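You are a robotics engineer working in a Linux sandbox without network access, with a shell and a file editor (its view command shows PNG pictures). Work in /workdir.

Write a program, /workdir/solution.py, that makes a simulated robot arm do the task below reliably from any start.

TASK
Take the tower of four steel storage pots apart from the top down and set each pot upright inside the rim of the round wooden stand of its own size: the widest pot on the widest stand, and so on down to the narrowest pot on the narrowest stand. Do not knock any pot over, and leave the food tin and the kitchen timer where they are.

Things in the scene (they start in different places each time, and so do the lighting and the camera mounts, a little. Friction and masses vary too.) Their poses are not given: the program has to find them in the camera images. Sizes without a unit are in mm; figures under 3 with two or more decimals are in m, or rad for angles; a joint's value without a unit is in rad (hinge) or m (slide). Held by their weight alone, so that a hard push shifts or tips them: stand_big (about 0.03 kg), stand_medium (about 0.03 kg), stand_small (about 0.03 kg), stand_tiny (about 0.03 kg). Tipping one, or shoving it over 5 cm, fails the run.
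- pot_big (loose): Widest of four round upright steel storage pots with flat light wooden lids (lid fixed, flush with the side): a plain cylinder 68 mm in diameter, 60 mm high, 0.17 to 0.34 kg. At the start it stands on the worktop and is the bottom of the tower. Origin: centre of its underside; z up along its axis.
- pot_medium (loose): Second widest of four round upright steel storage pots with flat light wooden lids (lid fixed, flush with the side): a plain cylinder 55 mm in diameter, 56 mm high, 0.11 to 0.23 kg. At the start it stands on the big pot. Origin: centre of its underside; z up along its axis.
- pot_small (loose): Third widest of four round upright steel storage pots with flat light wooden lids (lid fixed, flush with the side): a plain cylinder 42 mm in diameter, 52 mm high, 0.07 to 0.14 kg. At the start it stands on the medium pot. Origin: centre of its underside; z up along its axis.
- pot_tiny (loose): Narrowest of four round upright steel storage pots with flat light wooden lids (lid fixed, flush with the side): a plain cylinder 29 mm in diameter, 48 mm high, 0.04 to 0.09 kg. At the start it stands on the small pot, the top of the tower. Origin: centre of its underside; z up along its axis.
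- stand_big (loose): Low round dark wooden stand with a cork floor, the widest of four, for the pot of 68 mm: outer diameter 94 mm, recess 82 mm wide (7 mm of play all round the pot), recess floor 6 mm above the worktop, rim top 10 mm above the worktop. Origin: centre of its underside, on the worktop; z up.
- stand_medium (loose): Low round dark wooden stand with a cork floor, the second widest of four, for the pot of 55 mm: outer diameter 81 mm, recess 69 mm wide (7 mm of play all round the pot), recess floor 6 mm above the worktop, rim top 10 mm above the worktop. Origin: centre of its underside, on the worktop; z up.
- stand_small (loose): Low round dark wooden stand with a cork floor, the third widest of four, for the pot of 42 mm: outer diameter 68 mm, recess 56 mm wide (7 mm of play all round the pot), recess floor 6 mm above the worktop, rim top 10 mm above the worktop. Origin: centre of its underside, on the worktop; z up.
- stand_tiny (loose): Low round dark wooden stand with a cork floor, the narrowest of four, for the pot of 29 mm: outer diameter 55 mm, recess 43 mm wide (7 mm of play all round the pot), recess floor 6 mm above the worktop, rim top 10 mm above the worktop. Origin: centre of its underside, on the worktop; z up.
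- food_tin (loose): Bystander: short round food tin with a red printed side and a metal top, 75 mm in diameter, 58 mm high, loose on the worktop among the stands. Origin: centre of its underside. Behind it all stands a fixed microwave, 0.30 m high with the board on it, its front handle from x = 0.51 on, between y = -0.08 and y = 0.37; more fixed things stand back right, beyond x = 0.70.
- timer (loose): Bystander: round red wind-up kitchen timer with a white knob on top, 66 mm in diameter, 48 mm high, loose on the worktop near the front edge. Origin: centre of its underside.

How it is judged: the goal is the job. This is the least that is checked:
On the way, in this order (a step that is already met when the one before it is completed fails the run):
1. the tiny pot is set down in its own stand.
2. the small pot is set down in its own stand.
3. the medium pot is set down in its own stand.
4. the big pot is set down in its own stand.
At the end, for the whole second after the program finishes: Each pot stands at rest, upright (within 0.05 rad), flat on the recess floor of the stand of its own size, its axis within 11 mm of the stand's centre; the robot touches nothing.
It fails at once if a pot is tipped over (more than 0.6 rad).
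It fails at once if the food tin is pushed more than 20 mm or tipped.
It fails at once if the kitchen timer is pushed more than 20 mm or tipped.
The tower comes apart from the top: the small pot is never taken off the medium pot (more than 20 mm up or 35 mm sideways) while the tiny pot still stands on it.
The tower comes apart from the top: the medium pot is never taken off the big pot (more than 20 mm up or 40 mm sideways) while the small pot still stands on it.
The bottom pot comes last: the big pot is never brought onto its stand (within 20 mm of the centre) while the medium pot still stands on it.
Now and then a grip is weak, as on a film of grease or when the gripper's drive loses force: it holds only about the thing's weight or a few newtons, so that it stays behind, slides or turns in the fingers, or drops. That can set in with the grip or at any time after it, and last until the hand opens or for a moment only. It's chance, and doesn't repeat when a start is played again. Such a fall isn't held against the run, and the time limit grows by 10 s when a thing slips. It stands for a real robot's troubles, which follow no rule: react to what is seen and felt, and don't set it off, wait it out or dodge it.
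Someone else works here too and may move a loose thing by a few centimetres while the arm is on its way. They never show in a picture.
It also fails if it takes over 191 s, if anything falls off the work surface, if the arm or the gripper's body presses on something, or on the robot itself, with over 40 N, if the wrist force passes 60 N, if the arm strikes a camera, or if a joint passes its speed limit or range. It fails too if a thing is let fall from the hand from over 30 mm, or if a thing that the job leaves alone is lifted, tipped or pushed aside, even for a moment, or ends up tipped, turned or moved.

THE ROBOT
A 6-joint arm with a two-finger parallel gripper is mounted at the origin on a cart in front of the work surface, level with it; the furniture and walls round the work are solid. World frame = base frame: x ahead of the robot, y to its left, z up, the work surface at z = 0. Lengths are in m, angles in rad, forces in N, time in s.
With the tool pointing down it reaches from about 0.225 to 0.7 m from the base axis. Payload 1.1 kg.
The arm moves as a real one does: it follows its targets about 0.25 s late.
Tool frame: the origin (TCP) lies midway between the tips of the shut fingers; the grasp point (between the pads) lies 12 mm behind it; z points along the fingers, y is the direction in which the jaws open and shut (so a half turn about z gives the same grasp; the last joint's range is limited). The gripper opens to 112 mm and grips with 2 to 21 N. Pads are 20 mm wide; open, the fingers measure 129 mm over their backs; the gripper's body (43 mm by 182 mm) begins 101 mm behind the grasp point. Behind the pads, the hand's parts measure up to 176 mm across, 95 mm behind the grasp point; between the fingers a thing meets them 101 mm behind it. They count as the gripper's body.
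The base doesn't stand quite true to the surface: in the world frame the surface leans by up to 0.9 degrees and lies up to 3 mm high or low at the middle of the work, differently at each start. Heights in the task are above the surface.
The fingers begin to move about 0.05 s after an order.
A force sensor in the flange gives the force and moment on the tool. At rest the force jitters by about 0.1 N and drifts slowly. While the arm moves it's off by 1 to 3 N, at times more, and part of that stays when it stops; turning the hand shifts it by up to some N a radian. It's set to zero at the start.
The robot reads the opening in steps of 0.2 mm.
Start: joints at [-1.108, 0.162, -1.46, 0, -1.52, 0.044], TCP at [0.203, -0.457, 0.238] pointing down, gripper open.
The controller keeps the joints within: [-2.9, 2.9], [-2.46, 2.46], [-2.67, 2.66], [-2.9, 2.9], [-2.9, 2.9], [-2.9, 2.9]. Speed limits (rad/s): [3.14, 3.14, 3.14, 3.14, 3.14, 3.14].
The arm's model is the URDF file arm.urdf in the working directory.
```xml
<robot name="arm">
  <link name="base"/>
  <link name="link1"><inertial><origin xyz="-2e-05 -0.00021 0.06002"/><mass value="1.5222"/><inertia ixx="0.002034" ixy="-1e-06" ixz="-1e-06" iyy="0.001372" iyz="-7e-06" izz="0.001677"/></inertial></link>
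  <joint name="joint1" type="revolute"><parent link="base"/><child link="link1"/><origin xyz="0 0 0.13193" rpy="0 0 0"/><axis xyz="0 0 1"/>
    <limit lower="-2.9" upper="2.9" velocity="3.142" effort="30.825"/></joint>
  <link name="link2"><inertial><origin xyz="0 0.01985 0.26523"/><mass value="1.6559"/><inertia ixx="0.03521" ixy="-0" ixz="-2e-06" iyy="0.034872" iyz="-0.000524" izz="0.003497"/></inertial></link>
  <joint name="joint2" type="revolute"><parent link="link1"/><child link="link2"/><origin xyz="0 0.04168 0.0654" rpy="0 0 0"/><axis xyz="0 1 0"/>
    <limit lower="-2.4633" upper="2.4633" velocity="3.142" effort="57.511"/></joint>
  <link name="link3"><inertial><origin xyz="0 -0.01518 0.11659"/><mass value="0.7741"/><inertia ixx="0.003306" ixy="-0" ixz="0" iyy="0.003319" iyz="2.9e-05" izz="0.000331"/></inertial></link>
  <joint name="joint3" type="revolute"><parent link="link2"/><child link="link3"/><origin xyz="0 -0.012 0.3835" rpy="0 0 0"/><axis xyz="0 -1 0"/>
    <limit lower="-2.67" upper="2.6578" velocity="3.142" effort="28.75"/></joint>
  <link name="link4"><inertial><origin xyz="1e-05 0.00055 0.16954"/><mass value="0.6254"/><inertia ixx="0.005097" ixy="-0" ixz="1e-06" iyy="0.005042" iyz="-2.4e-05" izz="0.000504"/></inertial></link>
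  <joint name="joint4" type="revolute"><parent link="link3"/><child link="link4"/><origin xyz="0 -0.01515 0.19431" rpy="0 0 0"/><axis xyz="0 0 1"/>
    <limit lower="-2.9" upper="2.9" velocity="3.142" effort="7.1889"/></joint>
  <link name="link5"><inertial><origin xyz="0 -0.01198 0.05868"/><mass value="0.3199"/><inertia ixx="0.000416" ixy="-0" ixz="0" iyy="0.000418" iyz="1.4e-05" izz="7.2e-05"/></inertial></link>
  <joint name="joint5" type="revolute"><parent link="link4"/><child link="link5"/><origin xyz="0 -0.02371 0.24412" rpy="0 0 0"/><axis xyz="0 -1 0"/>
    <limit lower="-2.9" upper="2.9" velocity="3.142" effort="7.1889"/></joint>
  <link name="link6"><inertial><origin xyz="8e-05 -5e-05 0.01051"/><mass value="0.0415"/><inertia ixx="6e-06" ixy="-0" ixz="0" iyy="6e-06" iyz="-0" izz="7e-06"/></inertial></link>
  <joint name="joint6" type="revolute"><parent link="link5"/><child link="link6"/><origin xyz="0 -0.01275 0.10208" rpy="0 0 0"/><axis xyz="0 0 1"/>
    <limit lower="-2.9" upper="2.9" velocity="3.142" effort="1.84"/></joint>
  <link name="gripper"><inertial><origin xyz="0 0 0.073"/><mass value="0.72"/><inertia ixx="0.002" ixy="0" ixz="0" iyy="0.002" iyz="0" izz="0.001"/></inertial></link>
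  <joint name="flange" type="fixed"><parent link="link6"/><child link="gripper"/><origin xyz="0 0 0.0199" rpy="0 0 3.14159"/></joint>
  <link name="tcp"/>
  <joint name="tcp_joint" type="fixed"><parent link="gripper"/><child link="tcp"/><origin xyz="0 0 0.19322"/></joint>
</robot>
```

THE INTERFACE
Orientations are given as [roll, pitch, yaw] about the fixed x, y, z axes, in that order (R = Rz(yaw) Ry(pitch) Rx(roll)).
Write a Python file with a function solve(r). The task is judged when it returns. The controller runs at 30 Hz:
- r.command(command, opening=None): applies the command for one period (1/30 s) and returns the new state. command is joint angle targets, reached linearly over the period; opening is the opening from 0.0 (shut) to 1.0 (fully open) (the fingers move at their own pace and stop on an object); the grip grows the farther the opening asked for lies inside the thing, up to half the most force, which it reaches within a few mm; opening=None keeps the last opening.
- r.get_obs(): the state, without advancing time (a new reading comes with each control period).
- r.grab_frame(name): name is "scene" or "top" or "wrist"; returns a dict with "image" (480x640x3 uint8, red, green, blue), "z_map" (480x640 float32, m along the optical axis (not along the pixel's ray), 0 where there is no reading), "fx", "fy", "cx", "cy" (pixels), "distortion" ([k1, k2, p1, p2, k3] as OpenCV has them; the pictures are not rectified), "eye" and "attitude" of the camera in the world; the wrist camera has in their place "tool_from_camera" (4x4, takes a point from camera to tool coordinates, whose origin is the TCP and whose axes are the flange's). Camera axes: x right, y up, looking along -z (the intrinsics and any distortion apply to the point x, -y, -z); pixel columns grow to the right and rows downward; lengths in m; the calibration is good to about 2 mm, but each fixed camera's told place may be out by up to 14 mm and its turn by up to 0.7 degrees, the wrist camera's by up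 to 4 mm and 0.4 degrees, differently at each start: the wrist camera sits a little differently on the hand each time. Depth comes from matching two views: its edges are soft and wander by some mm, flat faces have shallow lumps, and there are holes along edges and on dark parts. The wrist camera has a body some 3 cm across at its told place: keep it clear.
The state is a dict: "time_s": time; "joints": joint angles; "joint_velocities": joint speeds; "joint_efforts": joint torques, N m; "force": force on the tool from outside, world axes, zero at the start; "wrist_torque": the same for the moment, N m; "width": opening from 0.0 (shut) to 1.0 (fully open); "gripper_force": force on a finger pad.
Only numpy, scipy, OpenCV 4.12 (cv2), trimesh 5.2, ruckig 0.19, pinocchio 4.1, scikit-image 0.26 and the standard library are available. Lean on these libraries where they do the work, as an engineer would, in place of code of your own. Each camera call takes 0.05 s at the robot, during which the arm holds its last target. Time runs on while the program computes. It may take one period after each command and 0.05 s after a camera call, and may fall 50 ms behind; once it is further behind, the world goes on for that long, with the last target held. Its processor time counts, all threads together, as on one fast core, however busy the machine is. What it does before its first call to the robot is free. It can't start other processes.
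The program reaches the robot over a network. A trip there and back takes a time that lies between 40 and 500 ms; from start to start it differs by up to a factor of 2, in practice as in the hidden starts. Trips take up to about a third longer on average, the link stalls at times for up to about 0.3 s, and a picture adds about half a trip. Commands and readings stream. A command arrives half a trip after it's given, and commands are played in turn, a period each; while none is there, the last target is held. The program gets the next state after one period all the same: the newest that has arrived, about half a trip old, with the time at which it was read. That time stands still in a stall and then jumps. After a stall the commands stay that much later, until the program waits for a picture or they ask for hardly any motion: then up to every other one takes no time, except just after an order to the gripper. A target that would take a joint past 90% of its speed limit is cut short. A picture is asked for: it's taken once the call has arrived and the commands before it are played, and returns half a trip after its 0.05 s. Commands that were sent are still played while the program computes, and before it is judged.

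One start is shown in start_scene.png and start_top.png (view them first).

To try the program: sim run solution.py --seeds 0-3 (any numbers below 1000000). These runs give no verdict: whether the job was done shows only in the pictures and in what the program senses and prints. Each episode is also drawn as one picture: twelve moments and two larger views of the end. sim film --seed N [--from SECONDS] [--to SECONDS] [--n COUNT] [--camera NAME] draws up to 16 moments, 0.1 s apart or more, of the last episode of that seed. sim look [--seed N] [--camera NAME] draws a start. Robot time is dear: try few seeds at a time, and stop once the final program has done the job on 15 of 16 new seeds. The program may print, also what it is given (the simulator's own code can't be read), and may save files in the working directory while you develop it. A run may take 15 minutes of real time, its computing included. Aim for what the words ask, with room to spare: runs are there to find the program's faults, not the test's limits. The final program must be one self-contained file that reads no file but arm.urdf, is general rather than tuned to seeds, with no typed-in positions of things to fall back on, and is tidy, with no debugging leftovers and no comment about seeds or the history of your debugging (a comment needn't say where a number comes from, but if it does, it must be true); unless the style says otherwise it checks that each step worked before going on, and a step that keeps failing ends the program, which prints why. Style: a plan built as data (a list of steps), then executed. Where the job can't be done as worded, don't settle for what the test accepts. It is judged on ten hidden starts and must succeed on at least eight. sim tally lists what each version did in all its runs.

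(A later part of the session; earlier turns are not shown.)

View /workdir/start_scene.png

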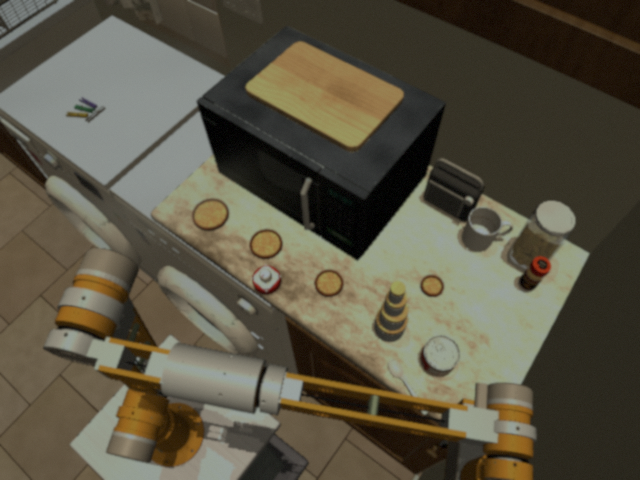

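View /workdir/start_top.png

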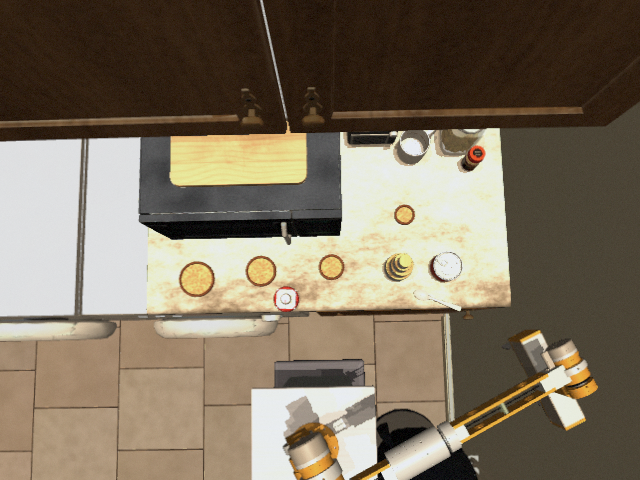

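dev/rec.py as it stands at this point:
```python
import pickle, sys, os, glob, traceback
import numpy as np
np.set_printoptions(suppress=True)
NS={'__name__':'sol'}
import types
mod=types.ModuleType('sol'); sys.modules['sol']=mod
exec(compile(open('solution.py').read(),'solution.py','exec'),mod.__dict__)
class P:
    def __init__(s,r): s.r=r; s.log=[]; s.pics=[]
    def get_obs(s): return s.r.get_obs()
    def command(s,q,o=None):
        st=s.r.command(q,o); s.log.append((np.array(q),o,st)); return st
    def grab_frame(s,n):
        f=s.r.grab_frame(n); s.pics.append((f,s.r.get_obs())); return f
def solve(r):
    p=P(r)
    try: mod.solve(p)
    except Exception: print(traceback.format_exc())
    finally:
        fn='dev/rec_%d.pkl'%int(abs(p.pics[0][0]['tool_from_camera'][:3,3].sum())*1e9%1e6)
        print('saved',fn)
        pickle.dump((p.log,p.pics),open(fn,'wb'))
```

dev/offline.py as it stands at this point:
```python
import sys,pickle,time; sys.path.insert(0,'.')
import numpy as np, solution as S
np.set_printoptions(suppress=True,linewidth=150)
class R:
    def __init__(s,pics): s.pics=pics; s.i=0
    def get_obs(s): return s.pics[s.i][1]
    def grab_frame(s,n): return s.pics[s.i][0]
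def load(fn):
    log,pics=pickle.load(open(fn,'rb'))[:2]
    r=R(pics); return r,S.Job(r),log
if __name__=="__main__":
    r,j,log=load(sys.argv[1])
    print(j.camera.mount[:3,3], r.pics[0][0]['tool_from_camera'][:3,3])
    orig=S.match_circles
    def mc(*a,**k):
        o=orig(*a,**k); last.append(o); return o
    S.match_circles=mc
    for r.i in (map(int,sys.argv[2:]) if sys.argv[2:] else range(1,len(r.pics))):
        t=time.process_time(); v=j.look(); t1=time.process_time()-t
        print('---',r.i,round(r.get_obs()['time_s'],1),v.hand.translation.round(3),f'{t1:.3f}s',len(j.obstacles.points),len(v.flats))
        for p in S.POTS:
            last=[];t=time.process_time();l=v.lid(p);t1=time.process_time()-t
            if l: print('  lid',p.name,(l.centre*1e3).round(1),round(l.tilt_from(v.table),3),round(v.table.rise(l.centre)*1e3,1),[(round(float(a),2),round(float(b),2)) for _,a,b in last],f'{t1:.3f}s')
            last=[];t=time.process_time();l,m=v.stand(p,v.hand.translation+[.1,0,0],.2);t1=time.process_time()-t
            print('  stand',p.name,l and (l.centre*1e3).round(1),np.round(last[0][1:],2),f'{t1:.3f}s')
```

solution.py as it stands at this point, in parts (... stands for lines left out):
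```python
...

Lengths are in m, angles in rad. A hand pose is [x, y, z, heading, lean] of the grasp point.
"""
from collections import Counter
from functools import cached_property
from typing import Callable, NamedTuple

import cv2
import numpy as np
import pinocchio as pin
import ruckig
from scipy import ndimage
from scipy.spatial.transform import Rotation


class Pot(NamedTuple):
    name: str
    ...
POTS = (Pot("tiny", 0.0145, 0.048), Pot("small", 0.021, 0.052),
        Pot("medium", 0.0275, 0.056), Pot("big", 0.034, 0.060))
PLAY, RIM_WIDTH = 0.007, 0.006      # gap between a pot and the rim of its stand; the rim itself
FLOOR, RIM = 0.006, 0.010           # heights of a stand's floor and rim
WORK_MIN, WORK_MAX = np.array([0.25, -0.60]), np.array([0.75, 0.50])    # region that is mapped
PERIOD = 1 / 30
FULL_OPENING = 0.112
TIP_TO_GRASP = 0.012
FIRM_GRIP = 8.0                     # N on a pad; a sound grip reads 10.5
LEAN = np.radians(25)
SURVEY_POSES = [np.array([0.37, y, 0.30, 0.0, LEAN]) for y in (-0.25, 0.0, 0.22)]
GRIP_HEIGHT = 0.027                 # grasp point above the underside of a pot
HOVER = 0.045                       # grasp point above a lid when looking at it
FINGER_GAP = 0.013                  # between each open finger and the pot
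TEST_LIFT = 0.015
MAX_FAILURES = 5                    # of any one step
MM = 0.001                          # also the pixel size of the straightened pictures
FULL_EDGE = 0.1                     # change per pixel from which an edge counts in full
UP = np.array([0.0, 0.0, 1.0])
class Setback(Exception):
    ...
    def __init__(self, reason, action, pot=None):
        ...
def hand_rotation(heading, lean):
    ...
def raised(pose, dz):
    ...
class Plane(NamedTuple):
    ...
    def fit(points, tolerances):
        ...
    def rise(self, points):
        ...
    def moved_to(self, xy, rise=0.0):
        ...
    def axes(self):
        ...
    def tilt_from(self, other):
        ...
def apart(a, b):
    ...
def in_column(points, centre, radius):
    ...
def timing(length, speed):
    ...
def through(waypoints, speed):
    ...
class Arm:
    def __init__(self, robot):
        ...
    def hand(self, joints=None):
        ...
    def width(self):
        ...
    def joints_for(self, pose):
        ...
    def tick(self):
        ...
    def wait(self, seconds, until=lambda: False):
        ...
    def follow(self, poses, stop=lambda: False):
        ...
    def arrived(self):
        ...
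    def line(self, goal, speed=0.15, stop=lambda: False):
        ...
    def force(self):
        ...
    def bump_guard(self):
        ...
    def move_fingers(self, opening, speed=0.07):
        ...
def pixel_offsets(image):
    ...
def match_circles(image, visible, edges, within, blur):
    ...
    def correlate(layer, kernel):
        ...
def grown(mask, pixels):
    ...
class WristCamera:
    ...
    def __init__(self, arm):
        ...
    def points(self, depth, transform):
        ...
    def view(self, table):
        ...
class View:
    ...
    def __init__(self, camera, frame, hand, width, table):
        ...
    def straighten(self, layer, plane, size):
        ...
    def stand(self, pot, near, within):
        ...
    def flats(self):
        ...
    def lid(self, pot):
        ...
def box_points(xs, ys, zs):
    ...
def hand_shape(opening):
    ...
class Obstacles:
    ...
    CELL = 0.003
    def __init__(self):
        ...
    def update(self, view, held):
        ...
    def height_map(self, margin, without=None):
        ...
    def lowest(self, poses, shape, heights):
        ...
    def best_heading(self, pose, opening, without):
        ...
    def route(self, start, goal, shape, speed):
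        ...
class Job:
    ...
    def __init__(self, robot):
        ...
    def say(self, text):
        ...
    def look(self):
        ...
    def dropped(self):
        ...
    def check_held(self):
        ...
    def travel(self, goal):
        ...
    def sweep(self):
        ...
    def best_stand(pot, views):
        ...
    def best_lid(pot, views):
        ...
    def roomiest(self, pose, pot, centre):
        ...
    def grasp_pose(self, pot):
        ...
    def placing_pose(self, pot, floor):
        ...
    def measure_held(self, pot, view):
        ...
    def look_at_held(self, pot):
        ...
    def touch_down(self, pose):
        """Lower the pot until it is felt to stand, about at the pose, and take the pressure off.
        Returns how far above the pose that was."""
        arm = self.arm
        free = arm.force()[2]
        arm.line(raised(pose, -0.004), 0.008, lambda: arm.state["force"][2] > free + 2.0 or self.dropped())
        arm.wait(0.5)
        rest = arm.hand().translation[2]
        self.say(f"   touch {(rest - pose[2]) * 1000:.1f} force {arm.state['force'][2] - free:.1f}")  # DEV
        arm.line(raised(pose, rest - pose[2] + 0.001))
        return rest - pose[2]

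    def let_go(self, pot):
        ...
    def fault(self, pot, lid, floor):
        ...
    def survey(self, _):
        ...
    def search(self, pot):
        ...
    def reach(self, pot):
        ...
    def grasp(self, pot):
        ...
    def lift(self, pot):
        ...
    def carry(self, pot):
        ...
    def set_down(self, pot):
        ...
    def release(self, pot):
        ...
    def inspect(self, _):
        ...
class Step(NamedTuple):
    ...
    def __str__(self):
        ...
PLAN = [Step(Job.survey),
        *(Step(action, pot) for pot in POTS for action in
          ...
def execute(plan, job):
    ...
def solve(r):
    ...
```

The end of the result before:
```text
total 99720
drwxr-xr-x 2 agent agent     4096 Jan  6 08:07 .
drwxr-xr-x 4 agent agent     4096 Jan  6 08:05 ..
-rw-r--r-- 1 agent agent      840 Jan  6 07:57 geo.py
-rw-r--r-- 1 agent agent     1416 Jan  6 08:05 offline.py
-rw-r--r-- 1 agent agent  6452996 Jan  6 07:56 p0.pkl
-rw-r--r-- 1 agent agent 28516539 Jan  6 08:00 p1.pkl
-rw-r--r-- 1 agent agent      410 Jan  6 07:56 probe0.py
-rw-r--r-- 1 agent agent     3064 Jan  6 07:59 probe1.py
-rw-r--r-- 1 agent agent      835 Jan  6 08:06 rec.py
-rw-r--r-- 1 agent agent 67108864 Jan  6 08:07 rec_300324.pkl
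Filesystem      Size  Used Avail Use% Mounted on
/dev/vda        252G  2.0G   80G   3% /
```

```bash
cd /workdir; rm dev/rec_*.pkl; python - <<'E'
s=open('dev/rec.py').read()
s=s.replace("pickle.dump((p.log,p.pics),open(fn,'wb'))","""import cv2
        for f,_ in p.pics:
            f['image']=cv2.imencode('.jpg',f['image'],[1,97])[1]; f['z_map']=(np.clip(f['z_map'],0,3)*2e4).astype(np.uint16)
        pickle.dump((p.log,p.pics[:75]),open(fn,'wb'))""")
open('dev/rec.py','w').write(s)
s=open('dev/offline.py').read()
s=s.replace("    r=R(pics);","""    import cv2
    for f,_ in pics:
        if f['z_map'].dtype==np.uint16: f['image']=cv2.imdecode(f['image'],1); f['z_map']=(f['z_map']/2e4).astype(np.float32)
    r=R(pics);""")
open('dev/offline.py','w').write(s)
E
sed -i 's/raised(pose, -0.004), 0.008/raised(pose, -0.003), 0.008/' solution.py
sim run dev/rec.py --seeds 2-5
```

```text
seed 2: ran (150.29 s, 3.88 s of it while the program computed)
  peaks (forces smoothed over 0.04 s; joint_speed as a share of its limit): {'wrist_N': 6.88, 'joint_speed': 0.6}; upsets: ['stand_tiny was moved 19 mm at 18.0 s']
  printed:
       8.1 s     stand tiny [ 0.4486 -0.3682  0.0018] lid [ 0.4334 -0.0323  0.2147]
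       8.1 s     stand small [0.4312 0.287  0.0097] lid [ 0.4334 -0.0323  0.1667]
       8.1 s     stand medium [ 0.4335 -0.2046  0.004 ] lid [ 0.4334 -0.0323  0.1147]
       8.1 s     stand big [0.4497 0.1349 0.0077] lid [ 0.4334 -0.0323  0.0587]
      11.4 s     lid [ 0.4366 -0.0318  0.2147] moved [3.2 0.5 0. ]
      13.5 s     grasp heading 0.0 shift [-0.2 -0.4 -0.6]
      15.8 s     held [ -0.3  -0.  -27.4] turn 0.000 grip 10.5
      19.2 s     held [ -0.2  -0.  -27.5] turn 0.000 grip 10.5
      19.2 s     stand moved [ 18.5 -11.5  -0.8] match 0.84 z 0.072
      22.6 s     held [ -0.3  -0.  -27.5] turn 0.000 grip 10.5
      22.6 s     last look [ 2.  1. -0.] match 0.31 heading 0.0
      25.2 s     touch -0.3 force 6.2
      28.8 s     match 0.63
      28.8 s  tiny pot: 1.9 mm off centre, -0.3 mm high, tilt 0.012
      31.5 s     lid [ 0.4362 -0.0318  0.1666] moved [ 2.8  0.5 -0.1]
      33.6 s     grasp heading 0.0 shift [-0.3 -0.1 -0.5]
      36.1 s     held [ -0.1  -0.  -27.4] turn 0.000 grip 10.5
      39.5 s     held [  0.1  -0.  -27.3] turn 0.000 grip 10.5
      39.5 s     stand moved [-2.   1.3 -1.1] match 0.57 z 0.077
      42.8 s     held [  0.1  -0.  -27.4] turn 0.000 grip 10.5
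      42.8 s     last look [ 2.  -0.5 -0.3] match 0.21 heading 0.0
      45.6 s     touch -0.6 force 6.0
      49.0 s     match 0.62
      49.0 s  small pot: 1.7 mm off centre, -0.3 mm high, tilt 0.007
      51.6 s     lid [ 0.4382 -0.0317  0.1148] moved [4.9 0.6 0.1]
      53.9 s     grasp heading 0.0 shift [-0.2 -1.2 -0.7]
      56.3 s     held [ -0.2  -0.  -27.6] turn 0.000 grip 10.5
      59.1 s     held [ -0.2  -0.  -27.6] turn 0.000 grip 10.5
      59.1 s     stand moved [-1.2  0.6 -1.3] match 0.51 z 0.073
      62.3 s     held [  0.   -0.  -27.6] turn 0.000 grip 10.5
      65.0 s     touch -0.3 force 7.9
      68.3 s     match 0.53
      68.3 s  medium pot: 2.8 mm off centre, -0.3 mm high, tilt 0.001
      70.7 s     lid [ 0.4401 -0.0337  0.0586] moved [ 6.8 -1.5 -0.1]
      73.3 s     grasp heading 0.0 shift [ 0.3  0.1 -0.5]
      75.7 s     held [  0.4  -0.  -27.3] turn 0.000 grip 10.5
      78.7 s     held [  0.6  -0.  -27.3] turn 0.000 grip 10.5
      78.7 s     stand moved [-2.8  2.4 -1. ] match 0.44 z 0.075
      82.0 s     held [  0.4  -0.  -27.3] turn 0.000 grip 10.5
      84.6 s     touch -0.5 force 8.0
      88.0 s     match 0.41
      88.0 s  big pot: 3.1 mm off centre, -0.4 mm high, tilt 0.001
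      95.2 s  tiny pot: 2.6 mm off centre, -0.3 mm high, tilt 0.085
      95.2 s  inspect: tiny pot: it does not stand flat on the floor of its stand
      97.7 s     lid [ 0.4654 -0.3784  0.049 ] moved [ 2.4 -2.4 -0.5]
      99.8 s     grasp heading 0.0 shift [ 0.2 -0.2 -0.3]
     102.2 s     held [  0.2  -0.  -27.2] turn 0.000 grip 10.5
     104.5 s     held [  0.2  -0.  -27.1] turn 0.000 grip 10.5
     104.5 s     stand moved [ 0.2 -3.8 -0.6] match 0.67 z 0.072
     107.3 s     held [  0.3  -0.  -27.1] turn 0.000 grip 10.5
     107.3 s     last look [ 2.   1.  -0.2] match 0.34 heading 0.0
     110.0 s     touch -0.4 force 6.0
     113.6 s     match 0.63
     113.6 s  tiny pot: 1.9 mm off centre, -0.2 mm high, tilt 0.013
     121.0 s  tiny pot: 2.4 mm off centre, -0.1 mm high, tilt 0.089
     121.0 s  inspect: tiny pot: it does not stand flat on the floor of its stand
     124.5 s     lid [ 0.4617 -0.3773  0.0492] moved [ 3.5 -2.6 -0.8]
     126.7 s     grasp heading 0.0 shift [ 1.2  0.7 -0.4]
     129.0 s     held [  1.4  -0.  -27.3] turn 0.000 grip 10.5
     131.3 s     held [  1.6  -0.  -27.2] turn 0.000 grip 10.5
     131.3 s     stand moved [ 1.8 -2.4 -0.8] match 0.69 z 0.072
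     134.3 s     held [  1.4  -0.  -27.3] turn 0.000 grip 10.5
     134.3 s     last look [ 1.7  1.2 -0.2] match 0.34 heading 0.0
     136.9 s     touch -0.5 force 6.2
     140.5 s     match 0.62
     140.5 s  tiny pot: 1.8 mm off centre, -0.2 mm high, tilt 0.003
     147.9 s  tiny pot: 2.4 mm off centre, -0.1 mm high, tilt 0.037
     147.9 s  small pot: 4.4 mm off centre, -0.5 mm high, tilt 0.040
     147.9 s  medium pot: 4.6 mm off centre, -0.3 mm high, tilt 0.013
     147.9 s  big pot: 4.2 mm off centre, -0.6 mm high, tilt 0.007
     147.9 s  done: each pot stands in its own stand
    saved dev/rec_304944.pkl
seed 3: ran (93.39 s, 3.0 s of it while the program computed)
  peaks (forces smoothed over 0.04 s; joint_speed as a share of its limit): {'wrist_N': 9.44, 'joint_speed': 0.56}; upsets: ['stand_tiny was moved 25 mm at 6.4 s']
  printed:
       7.6 s     stand tiny [0.4374 0.1264 0.0035] lid [0.4249 0.2838 0.2152]
       7.6 s     stand small [ 0.4354 -0.2044  0.0017] lid [0.4249 0.2838 0.1672]
       7.6 s     stand medium [ 0.4544 -0.0564  0.0036] lid [0.4249 0.2838 0.1152]
       7.6 s     stand big [ 0.5899 -0.2624  0.0025] lid [0.4249 0.2838 0.0592]
      10.3 s     lid [0.4249 0.2871 0.2153] moved [-0.   3.3  0.1]
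      12.3 s     grasp heading 0.0 shift [ 0.  -0.6 -0. ]
      14.4 s     held [  0.3  -0.  -26.8] turn 0.000 grip 10.5
      17.3 s     held [  0.5  -0.  -26.8] turn 0.000 grip 10.5
      17.3 s     stand moved [-12.7  21.7   0.7] match 0.55 z 0.076
      20.3 s     held [  0.4  -0.  -26.8] turn 0.000 grip 10.5
      20.3 s     last look [ 0.4 -0.2 -0.1] match 0.27 heading 0.1
      22.8 s     touch 0.4 force 7.8
      25.8 s     match 0.56
      25.8 s  tiny pot: 4.8 mm off centre, 0.2 mm high, tilt 0.019
      27.9 s     lid [0.4255 0.2844 0.1672] moved [ 0.6  0.6 -0. ]
      29.9 s     grasp heading 0.0 shift [-1.2  0.4  0.1]
      31.9 s     held [ -1.   -0.  -26.7] turn 0.000 grip 10.5
      35.5 s     held [ -1.1  -0.  -26.7] turn 0.000 grip 10.5
      35.5 s     stand moved [0.5 0.  0.7] match 0.54 z 0.079
      38.3 s     held [ -1.2  -0.  -26.7] turn 0.000 grip 10.5
      38.3 s     last look [ 0.4 -1.2  0.3] match 0.20 heading 0.0
      40.7 s     touch 0.7 force 9.6
      43.8 s     match 0.52
      43.8 s  small pot: 1.9 mm off centre, 0.2 mm high, tilt 0.005
      46.7 s     lid [0.4247 0.2865 0.1153] moved [-0.2  2.7  0.1]
      48.7 s     grasp heading 0.0 shift [-1.1  0.7 -0. ]
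      50.8 s     held [ -0.6  -0.  -26.8] turn 0.000 grip 10.5
      54.1 s     held [ -0.8  -0.  -26.8] turn 0.000 grip 10.5
      54.1 s     stand moved [-1.5 -0.5 -0.5] match 0.47 z 0.072
      57.1 s     held [ -0.8  -0.  -26.8] turn 0.000 grip 10.5
      59.5 s     touch 0.9 force 9.6
      62.6 s     match 0.37
      62.6 s  medium pot: 1.1 mm off centre, 0.3 mm high, tilt 0.006
      65.3 s     lid [0.4278 0.2868 0.059 ] moved [ 2.9  3.  -0.2]
      68.3 s     grasp heading 0.0 shift [-0.3  0.9  0.4]
      70.5 s     held [  0.2  -0.  -26.4] turn 0.000 grip 10.5
      74.8 s     held [ -0.2  -0.  -26.4] turn 0.000 grip 10.5
      74.8 s     stand moved [ 1.5 -0.5  1.8] match 0.45 z 0.071
      77.9 s     held [ -0.   -0.  -26.4] turn 0.000 grip 10.5
      80.3 s     touch 0.9 force 8.4
      83.6 s     match 0.25
      83.6 s  big pot: 2.6 mm off centre, 0.3 mm high, tilt 0.001
      91.0 s  tiny pot: 4.8 mm off centre, 0.2 mm high, tilt 0.021
      91.0 s  small pot: 2.0 mm off centre, -0.0 mm high, tilt 0.038
      91.0 s  medium pot: 2.1 mm off centre, -1.1 mm high, tilt 0.012
      91.0 s  big pot: 3.8 mm off centre, 0.2 mm high, tilt 0.012
      91.0 s  done: each pot stands in its own stand
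    saved dev/rec_300932.pkl
seed 4: ran (196.69 s, 4.88 s of it while the program computed)
  peaks (forces smoothed over 0.04 s; joint_speed as a share of its limit): {'wrist_N': 8.46, 'joint_speed': 0.61}
  printed:
       8.2 s     stand tiny [ 0.4374 -0.1964  0.0072] lid [ 0.4644 -0.347   0.2166]
       8.2 s     stand small [0.4525 0.299  0.0065] lid [ 0.4644 -0.347   0.1686]
       8.2 s     stand medium [ 0.4585 -0.0386  0.0065] lid [ 0.4644 -0.347   0.1166]
       8.2 s     stand big [0.4527 0.125  0.0067] lid [ 0.4644 -0.347   0.0606]
      12.2 s     lid [ 0.4674 -0.3493  0.2175] moved [ 3.  -2.3  0.9]
      14.2 s     grasp heading 0.0 shift [ 0.1  0.2 -0.2]
      16.4 s     held [ -0.1  -0.  -26.9] turn 0.000 grip 10.5
      19.4 s     held [ -0.2  -0.  -26.9] turn 0.000 grip 10.5
      19.4 s     stand moved [ 0.5  0.  -0.2] match 0.64 z 0.074
      22.2 s     held [ -0.4  -0.  -26.9] turn 0.000 grip 10.5
      22.2 s     last look [ 1.  -0.5  0.2] match 0.25 heading 0.0
      24.5 s     touch 0.3 force 8.4
      27.6 s     match 0.68
      27.6 s  tiny pot: 0.4 mm off centre, 0.1 mm high, tilt 0.006
      29.8 s     lid [ 0.4673 -0.3497  0.1696] moved [ 2.9 -2.6  1. ]
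      31.9 s     grasp heading 0.0 shift [ 0.6 -0.3 -0.2]
      34.0 s     held [ -0.   -0.  -28.3] turn 0.000 grip 10.5
      38.3 s     held [  0.   -0.  -28.2] turn 0.000 grip 10.5
      38.3 s     stand moved [-0.7  0.7 -0. ] match 0.52 z 0.090
      41.3 s     held [ -0.1  -0.  -28.3] turn 0.000 grip 10.5
      41.3 s     last look [ 1.4 -0.2 -0.2] match 0.18 heading 0.0
      43.8 s     touch -0.1 force 7.5
      47.0 s     match 0.64
      47.0 s  small pot: 0.7 mm off centre, -0.1 mm high, tilt 0.004
      50.4 s     lid [ 0.4674 -0.3473  0.1176] moved [ 3.  -0.3  1. ]
      52.5 s     grasp heading 0.0 shift [ 0.3 -0.  -0.2]
      54.6 s     held [  0.1  -0.  -27. ] turn 0.000 grip 10.5
      57.8 s     held [  0.   -0.  -26.9] turn 0.000 grip 10.5
      57.8 s     stand moved [0.5 0.5 0. ] match 0.47 z 0.074
      60.7 s     held [  0.1  -0.  -27. ] turn 0.000 grip 10.5
      63.2 s     touch 0.2 force 8.2
      66.3 s     match 0.43
      66.3 s  medium pot: 0.5 mm off centre, -0.0 mm high, tilt 0.002
      69.0 s     lid [ 0.4658 -0.3482  0.0617] moved [ 1.4 -1.2  1.1]
      72.6 s     grasp heading 0.0 shift [ 1.3 -1.2 -0.3]
      75.6 s     held [ -0.3  -0.  -26.8] turn 0.000 grip 10.5
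      79.5 s     held [ -0.   -0.  -26.8] turn 0.000 grip 10.5
      79.5 s     stand moved [-0.5 -1.5 -0.3] match 0.39 z 0.094
      82.5 s     held [  0.1  -0.  -26.8] turn 0.000 grip 10.5
      85.0 s     touch 0.2 force 8.9
      88.2 s     match 0.32
      88.2 s  big pot: 1.9 mm off centre, -0.1 mm high, tilt 0.001
      94.9 s  tiny pot: 0.2 mm off centre, 0.5 mm high, tilt 0.073
      94.9 s  inspect: tiny pot: it does not stand flat on the floor of its stand
      97.3 s     lid [ 0.4379 -0.1956  0.0551] moved [ 1.5  0.6 -0.7]
     100.0 s     grasp heading 0.3 shift [-0.3  0.3  0.2]
     102.1 s     held [ -0.4  -0.  -26.6] turn 0.000 grip 10.5
     104.6 s     held [ -0.7  -0.  -26.6] turn 0.000 grip 10.5
     104.6 s     stand moved [ 0.3  0.3 -0.2] match 0.64 z 0.074
     107.8 s     held [ -0.8  -0.  -26.7] turn 0.000 grip 10.5
     107.8 s     last look [ 1.  -0.5  0.1] match 0.24 heading 0.0
     110.3 s     touch 0.2 force 8.6
     113.5 s     match 0.70
     113.5 s  tiny pot: 3.4 mm off centre, -0.0 mm high, tilt 0.016
     120.2 s  tiny pot: 3.7 mm off centre, 0.5 mm high, tilt 0.085
     120.2 s  inspect: tiny pot: it does not stand flat on the floor of its stand
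     123.2 s     lid [ 0.4369 -0.1954  0.0554] moved [ 2.1  0.3 -0.6]
     125.3 s     grasp heading 0.0 shift [-0.4 -0.  -0.2]
     127.5 s     held [ -0.5  -0.  -27. ] turn 0.000 grip 10.5
     129.5 s     held [ -0.4  -0.  -27. ] turn 0.000 grip 10.5
     129.5 s     stand moved [ 0.3 -0.3 -0.2] match 0.63 z 0.074
     132.7 s     held [ -0.6  -0.  -27. ] turn 0.000 grip 10.5
     132.7 s     last look [ 1. -1.  0.] match 0.25 heading -0.1
     135.2 s     touch 0.1 force 7.2
     138.3 s     match 0.66
     138.3 s  tiny pot: 0.4 mm off centre, 0.0 mm high, tilt 0.007
     145.0 s  tiny pot: 2.5 mm off centre, 1.1 mm high, tilt 0.069
     145.0 s  inspect: tiny pot: it does not stand flat on the floor of its stand
     148.2 s     lid [ 0.4388 -0.1963  0.0555] moved [ 1.4  0.4 -0.4]
     150.2 s     grasp heading 0.0 shift [-0.2  0.5 -0.3]
     152.3 s     held [ -0.3  -0.  -27.1] turn 0.000 grip 10.5
     154.5 s     held [ -0.1  -0.  -28.8] turn 0.000 grip 10.5
     154.5 s     stand moved [ 2.5 -1.   0.4] match 0.66 z 0.082
     157.7 s     held [ -0.2  -0.  -28.8] turn 0.000 grip 10.5
     157.7 s     last look [ 1.  -1.   0.1] match 0.25 heading 0.0
     160.2 s     touch -2.6 force 2.2
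     163.0 s     match 0.67
     163.0 s  tiny pot: 0.8 mm off centre, 0.0 mm high, tilt 0.008
     169.7 s  tiny pot: 0.6 mm off centre, 0.4 mm high, tilt 0.090
     169.7 s  inspect: tiny pot: it does not stand flat on the floor of its stand
     172.7 s     lid [ 0.4383 -0.196   0.0556] moved [ 1.5  0.1 -0.2]
     174.7 s     grasp heading 0.0 shift [-0.4  0.2 -0.3]
     176.9 s     held [ -0.6  -0.  -27.1] turn 0.000 grip 10.5
     179.0 s     held [ -0.5  -0.  -27.1] turn 0.000 grip 10.5
     179.0 s     stand moved [ 0.5  0.  -0.1] match 0.63 z 0.075
     181.8 s     held [ -0.5  -0.  -27.1] turn 0.000 grip 10.5
     181.8 s     last look [ 1. -1. -0.] match 0.25 heading 0.0
     184.3 s     touch 0.1 force 8.3
     187.5 s     match 0.68
     187.5 s  tiny pot: 0.5 mm off centre, 0.0 mm high, tilt 0.014
     194.2 s  tiny pot: 2.6 mm off centre, 0.9 mm high, tilt 0.047
     194.2 s  small pot: 1.7 mm off centre, 0.4 mm high, tilt 0.022
     194.2 s  medium pot: 1.6 mm off centre, -0.2 mm high, tilt 0.004
     194.2 s  big pot: 3.0 mm off centre, 0.3 mm high, tilt 0.006
     194.2 s  done: each pot stands in its own stand
    saved dev/rec_299276.pkl
seed 5: ran (103.22 s, 2.9 s of it while the program computed)
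  peaks (forces smoothed over 0.04 s; joint_speed as a share of its limit): {'wrist_N': 7.91, 'joint_speed': 0.51}
  printed:
       8.4 s     stand tiny [0.4515 0.3119 0.0096] lid [0.4406 0.1226 0.2169]
       8.4 s     stand small [ 0.5961 -0.2705  0.0005] lid [0.4406 0.1226 0.1689]
       8.4 s     stand medium [ 0.4395 -0.0181  0.0046] lid [0.4406 0.1226 0.1169]
       8.4 s     stand big [ 0.4399 -0.1882  0.0025] lid [0.4406 0.1226 0.0609]
      11.5 s     lid [0.4426 0.1215 0.2168] moved [ 2.1 -1.1 -0. ]
      13.7 s     grasp heading 0.0 shift [-0.2 -0.6 -0.1]
      16.1 s     held [  0.3  -0.  -27. ] turn 0.000 grip 10.5
      19.4 s     held [  0.3  -0.  -27. ] turn 0.000 grip 10.5
      19.4 s     stand moved [-2.   1.  -0.2] match 0.61 z 0.077
      22.9 s     held [  0.3  -0.  -27. ] turn 0.000 grip 10.5
      22.9 s     last look [ 1.  -0.5 -0. ] match 0.27 heading 0.0
      25.5 s     touch 0.1 force 6.1
      29.1 s     match 0.71
      29.1 s  tiny pot: 0.4 mm off centre, 0.1 mm high, tilt 0.023
      31.5 s     lid [0.4404 0.1207 0.1688] moved [-0.2 -1.9 -0.1]
      33.7 s     grasp heading 0.0 shift [ 0.2  0.1 -0.1]
      36.3 s     held [  0.2  -0.  -26.9] turn 0.000 grip 10.5
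      40.6 s     held [  0.  -0. -27.] turn 0.000 grip 10.5
      40.6 s     stand moved [1.7 0.7 1. ] match 0.57 z 0.072
      44.0 s     held [ -0.2  -0.  -27. ] turn 0.000 grip 10.5
      44.0 s     last look [ 1.3 -0.5 -0.1] match 0.21 heading 0.0
      46.6 s     touch 0.1 force 6.9
      50.2 s     match 0.64
      50.2 s  small pot: 2.5 mm off centre, 0.0 mm high, tilt 0.003
      53.6 s     lid [0.4434 0.1215 0.1169] moved [ 2.8 -1.1  0. ]
      56.0 s     grasp heading 0.0 shift [ 0.4 -0.  -0.1]
      58.5 s     held [  0.3  -0.  -27. ] turn 0.000 grip 10.5
      61.8 s     held [  0.3  -0.  -27. ] turn 0.000 grip 10.5
      61.8 s     stand moved [-0.5 -0.5  0.2] match 0.47 z 0.094
      65.1 s     held [ -0.1  -0.  -27. ] turn 0.000 grip 10.5
      67.7 s     touch 0.2 force 7.7
      71.3 s     match 0.53
      71.3 s  medium pot: 1.5 mm off centre, 0.0 mm high, tilt 0.000
      74.0 s     lid [0.4394 0.1262 0.0605] moved [-1.1  3.6 -0.3]
      77.4 s     grasp heading 0.1 shift [ 1.4 -1.9  0.2]
      80.6 s     held [  0.2  -0.  -26.8] turn 0.000 grip 10.5
      84.0 s     held [ -0.1  -0.  -26.8] turn 0.000 grip 10.5
      84.0 s     stand moved [-2.3 -2.3 -0.3] match 0.43 z 0.077
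      87.2 s     held [  0.   -0.  -26.8] turn 0.000 grip 10.5
      89.7 s     touch 0.5 force 10.0
      93.5 s     match 0.34
      93.5 s  big pot: 3.8 mm off centre, 0.0 mm high, tilt 0.001
     100.8 s  tiny pot: 1.6 mm off centre, 0.4 mm high, tilt 0.044
     100.8 s  small pot: 3.7 mm off centre, 0.0 mm high, tilt 0.010
     100.8 s  medium pot: 0.7 mm off centre, -0.1 mm high, tilt 0.007
     100.8 s  big pot: 6.0 mm off centre, -0.0 mm high, tilt 0.008
     100.8 s  done: each pot stands in its own stand
    saved dev/rec_304053.pkl
seed 2 drawn, picture: /workdir/pics/film_7_2.png
seed 3 drawn, picture: /workdir/pics/film_7_3.png
seed 4 drawn, picture: /workdir/pics/film_7_4.png
seed 5 drawn, picture: /workdir/pics/film_7_5.png
4 run
```

```bash
cd /workdir; cat > dev/trace.py <<'E'
import sys; sys.path[:0]=['dev','.']
from offline import *
r,j,log=load(sys.argv[1]); a,b=map(float,sys.argv[2:4]); st=int(sys.argv[4]) if sys.argv[4:] else 2
for qc,o,s in [l for l in log if a<l[2]['time_s']<b][::st]:
    print(f"{s['time_s']:.2f} o{o*112:5.1f} w{s['width']*112:5.1f} g{s['gripper_force']:4.1f}",s['force'].round(1),(j.arm.hand(qc).translation*1e3).round(1),(j.arm.hand(s['joints']).translation*1e3).round(1))
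E
python dev/trace.py dev/rec_300932.pkl 20.3 25.8; python - <<'E'
import sys; sys.path[:0]=['dev','.']
from offline import *
import cv2
r,j,log=load('dev/rec_300932.pkl')
rows=[]
for r.i in (7,8,9):
    v=j.look();p=S.POTS[0];l=v.lid(p);f,m=v.stand(p,np.array([.425,.148,0]),.03)
    print(r.get_obs()['time_s'],l.centre.round(4),f.centre.round(4),v.hand.translation.round(4))
    rows.append(cv2.resize(v.image[170:410,220:460,::-1],None,fx=2,fy=2))
cv2.imwrite('pics/m.png',np.hstack(rows))
E
```

View /workdir/pics/m.png

```text
20.40 o 19.0 w 28.6 g10.5 [-3.   0.3 -1. ] [424.3 148.   41. ] [424.3 148.1  41.2]
20.47 o 19.0 w 28.6 g10.5 [-3.   0.2 -1.1] [424.3 148.   41. ] [424.3 148.1  41.1]
20.54 o 19.0 w 28.6 g10.5 [-2.7  0.3 -1. ] [424.3 148.   41. ] [424.3 148.1  41.1]
20.59 o 19.0 w 28.6 g10.5 [-2.7  0.2 -1.1] [424.3 148.   40.8] [424.3 148.1  41. ]
20.68 o 19.0 w 28.6 g10.5 [-2.9  0.3 -0.9] [424.3 148.   40.2] [424.3 148.   41. ]
20.74 o 19.0 w 28.6 g10.5 [-3.2  0.2 -1. ] [424.3 148.   39.7] [424.3 148.   41. ]
20.80 o 19.0 w 28.6 g10.5 [-3.   0.4 -0.9] [424.3 148.   39.2] [424.3 148.   41. ]
20.87 o 19.0 w 28.6 g10.5 [-2.7  0.3 -0.9] [424.3 148.   38.6] [424.3 148.   41. ]
20.93 o 19.0 w 28.6 g10.5 [-2.6  0.2 -0.8] [424.3 148.   38.1] [424.3 148.1  40.8]
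21.01 o 19.0 w 28.6 g10.5 [-2.6  0.4 -1.1] [424.3 148.   37.6] [424.3 148.1  40.5]
21.07 o 19.0 w 28.6 g10.5 [-2.6  0.1 -1.3] [424.3 148.   37. ] [424.3 148.1  40.1]
21.12 o 19.0 w 28.6 g10.5 [-2.7  0.3 -1. ] [424.3 148.   36.5] [424.3 148.1  39.8]
21.21 o 19.0 w 28.6 g10.5 [-2.4  0.1 -1. ] [424.3 148.   36. ] [424.3 148.1  39.1]
21.27 o 19.0 w 28.6 g10.5 [-2.7 -0.1 -0.9] [424.3 148.   35.4] [424.3 148.   38.6]
21.34 o 19.0 w 28.6 g10.5 [-2.5 -0.1 -1. ] [424.3 148.   34.9] [424.3 148.   38.1]
21.41 o 19.0 w 28.6 g10.5 [-2.2 -0.3 -0.9] [424.3 148.   34.4] [424.3 148.   37.6]
21.48 o 19.0 w 28.6 g10.5 [-2.4  0.1 -0.7] [424.3 148.   33.8] [424.3 148.   37.1]
21.53 o 19.0 w 28.6 g10.5 [-2.4 -0.2 -1. ] [424.3 148.   33.3] [424.3 148.   36.6]
21.61 o 19.0 w 28.6 g10.5 [-2.7 -0.3 -1. ] [424.4 148.   32.8] [424.3 148.   36. ]
21.66 o 19.0 w 28.6 g10.5 [-2.7 -0.3 -0.9] [424.4 148.   32.2] [424.3 148.   35.6]
21.74 o 19.0 w 28.6 g10.5 [-2.1 -0.  -0.7] [424.4 148.   31.7] [424.3 148.   35. ]
21.80 o 19.0 w 28.6 g10.5 [-2.2 -0.1 -0.7] [424.4 148.   31.2] [424.3 148.   34.5]
21.87 o 19.0 w 28.6 g10.5 [-2.2  0.  -0.7] [424.4 148.   30.6] [424.3 148.   34. ]
21.94 o 19.0 w 28.6 g10.5 [-2.5  0.3 -0.5] [424.4 148.   30.1] [424.4 148.   33.4]
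22.01 o 19.0 w 28.6 g10.5 [-2.2  0.2 -0.8] [424.4 148.   29.6] [424.4 148.   32.8]
22.07 o 19.0 w 28.6 g10.5 [-2.4  0.2 -1.2] [424.4 148.   29. ] [424.4 148.   32.3]
22.13 o 19.0 w 28.6 g10.5 [-2.4 -0.1 -1.1] [424.4 148.   28.5] [424.4 148.   31.8]
22.21 o 19.0 w 28.6 g10.5 [-2.3 -0.2 -0.3] [424.4 148.   28. ] [424.6 148.1  31.5]
22.27 o 19.0 w 28.6 g10.5 [-3.4 -0.3  1.8] [424.4 148.   28. ] [425.  148.3  31.4]
22.34 o 19.0 w 28.6 g10.5 [-4.   0.   3.3] [424.4 148.   28. ] [425.4 148.5  31.4]
22.41 o 19.0 w 28.6 g10.5 [-4.4 -0.4  4.5] [424.4 148.   28. ] [425.8 148.7  31.4]
22.48 o 19.0 w 28.6 g10.5 [-5.  -0.7  5.8] [424.4 148.   28. ] [426.2 148.8  31.4]
22.53 o 19.0 w 28.6 g10.5 [-4.8 -1.3  6.2] [424.4 148.   28. ] [426.5 149.   31.4]
22.61 o 19.0 w 28.6 g10.5 [-5.1 -1.3  6.6] [424.4 148.   28. ] [426.7 149.1  31.4]
22.68 o 19.0 w 28.6 g10.5 [-5.5 -1.5  6.8] [424.4 148.   28. ] [426.9 149.1  31.4]
22.74 o 19.0 w 28.6 g10.5 [-4.9 -1.2  7.1] [424.4 148.   28. ] [427.  149.2  31.4]
22.80 o 19.0 w 28.6 g10.5 [-5.1 -1.2  7. ] [424.4 148.   28. ] [427.  149.2  31.4]
22.87 o 19.0 w 28.6 g10.5 [-5.2 -1.   6.8] [424.4 148.   28.8] [427.  149.2  31.4]
22.94 o 19.0 w 28.6 g10.5 [-5.1 -1.   7.2] [424.4 148.   30.6] [427.  149.2  31.4]
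23.00 o 19.0 w 28.6 g10.5 [-5.2 -1.2  7. ] [424.4 148.   32.1] [427.1 149.2  31.4]
23.07 o 19.0 w 28.6 g10.5 [-5. -1.  7.] [424.4 148.   32.4] [427.1 149.2  31.4]
23.14 o 19.0 w 28.6 g10.5 [-5.1 -1.   7.1] [424.4 148.   32.4] [427.1 149.2  31.4]
23.20 o 19.0 w 28.6 g10.5 [-4.2 -0.6  6.6] [424.4 148.   32.4] [427.  149.2  31.4]
23.27 o 19.0 w 28.6 g10.5 [-1.3 -0.3  3.5] [424.4 148.   32.4] [426.8 149.2  31.4]
23.32 o 19.0 w 28.6 g10.5 [-0.8 -0.4  2.5] [424.4 148.   32.4] [426.6 149.2  31.5]
23.41 o 19.0 w 28.6 g10.5 [-1.4  0.1  1.3] [424.4 148.   32.4] [426.  149.2  31.5]
23.48 o 19.0 w 28.6 g10.5 [-1.2  0.7  1.1] [424.4 148.   32.4] [425.4 148.8  31.4]
23.54 o 19.0 w 28.6 g10.5 [-1.4  0.6  0.9] [424.4 148.   32.4] [424.7 148.5  31.4]
23.61 o 23.5 w 28.6 g10.5 [-1.1  0.3  1. ] [424.4 148.   32.4] [424.1 148.2  31.4]
23.68 o 28.0 w 28.6 g10.5 [-1.4  0.8  1.2] [424.4 148.   32.4] [423.6 147.9  31.4]
23.74 o 32.5 w 28.6 g10.5 [-1.6  1.   0.8] [424.4 148.   32.4] [423.4 147.9  31.4]
23.80 o 37.0 w 28.6 g10.5 [-1.7  0.8  0.6] [424.4 148.   32.4] [423.3 147.8  31.4]
23.88 o 41.5 w 28.6 g10.5 [-2.1  0.7  0.5] [424.4 148.   32.4] [423.3 147.8  31.4]
23.94 o 46.0 w 30.2 g 0.0 [-2.7  0.9 -0.7] [424.4 148.   32.4] [422.7 147.5  30.9]
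24.01 o 50.5 w 33.8 g 0.0 [-1.8  0.8 -0.1] [424.4 148.   32.4] [423.1 147.4  31.2]
24.07 o 55.0 w 38.1 g 0.0 [-2.1  0.4 -1. ] [424.4 148.   32.4] [423.1 147.   31. ]
24.13 o 55.0 w 42.0 g 0.0 [-2.2  0.7 -0.9] [424.4 148.   32.4] [423.5 146.8  31.2]
24.20 o 55.0 w 46.4 g 0.0 [-2.4  0.5 -0.9] [424.4 148.   32.4] [423.5 146.8  31.2]
24.26 o 55.0 w 50.3 g 0.0 [-2.8  0.5 -0.9] [424.4 148.   32.4] [423.6 146.9  31.3]
24.34 o 55.0 w 54.1 g 0.0 [-2.7  0.7 -1. ] [424.4 148.   33.2] [423.7 147.   31.5]
24.41 o 55.0 w 54.7 g 0.0 [-2.7  0.7 -0.7] [424.4 148.   36.2] [423.7 147.   31.6]
24.47 o 55.0 w 54.9 g 0.0 [-2.7  0.4 -0.5] [424.4 148.   42.8] [423.8 147.1  31.6]
24.54 o 55.0 w 55.1 g 0.0 [-2.6  0.5 -0.9] [424.4 148.   52.5] [423.8 147.1  31.7]
24.60 o 55.0 w 55.1 g 0.0 [-2.5  0.4 -0.7] [424.4 148.   63.9] [423.8 147.1  31.8]
24.67 o 55.0 w 55.1 g 0.0 [-2.3  0.2 -1.1] [424.4 148.   75.4] [423.8 146.9  32.4]
24.73 o 55.0 w 55.1 g 0.0 [-2.6 -0.3 -1.7] [424.4 148.   85.7] [423.5 146.7  34.3]
24.81 o 55.0 w 55.1 g 0.0 [-2.4  0.1 -1.8] [424.4 148.   93.2] [423.7 146.6  39.3]
24.88 o 55.0 w 55.1 g 0.0 [-2.4  0.2 -1. ] [424.4 148.   97. ] [424.2 146.6  46.4]
24.94 o 55.0 w 55.1 g 0.0 [-2.  -0.1 -1.1] [424.4 148.   98.3] [424.6 146.7  55.1]
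25.01 o 55.0 w 55.1 g 0.0 [-2.3  0.6 -0.3] [424.4 148.   98.4] [425.  146.9  64.8]
25.07 o 55.0 w 55.1 g 0.0 [-1.9 -0.3 -1.6] [424.4 148.   98.4] [425.3 147.   74.3]
25.14 o 55.0 w 55.1 g 0.0 [-2.2  0.1 -0.8] [424.4 148.   98.4] [425.5 147.2  82.5]
25.21 o 55.0 w 55.1 g 0.0 [-2.4  0.2 -0.7] [424.4 148.   98.4] [425.4 147.3  88.6]
25.27 o 55.0 w 55.1 g 0.0 [-2.1  0.1 -1.2] [424.4 148.   98.4] [425.2 147.4  92.1]
25.33 o 55.0 w 55.1 g 0.0 [-2.2 -0.6 -0.4] [424.4 148.   98.4] [424.9 147.5  94.6]
25.41 o 55.0 w 55.1 g 0.0 [-2.5  0.3 -1. ] [424.4 148.   98.4] [424.5 147.6  96.1]
25.47 o 55.0 w 55.1 g 0.0 [-2.1  0.1 -0.9] [424.4 148.   98.4] [424.4 147.7  96.8]
17.2833 [0.3979 0.1343 0.0973] [0.4247 0.1483 0.0042] [0.3981 0.1342 0.0761]
20.325 [0.4241 0.1482 0.0624] [0.425  0.148  0.0041] [0.4244 0.1481 0.0412]
25.8 [0.4224 0.1489 0.0526] [0.4275 0.15   0.0044] [0.4243 0.148  0.0981]
```

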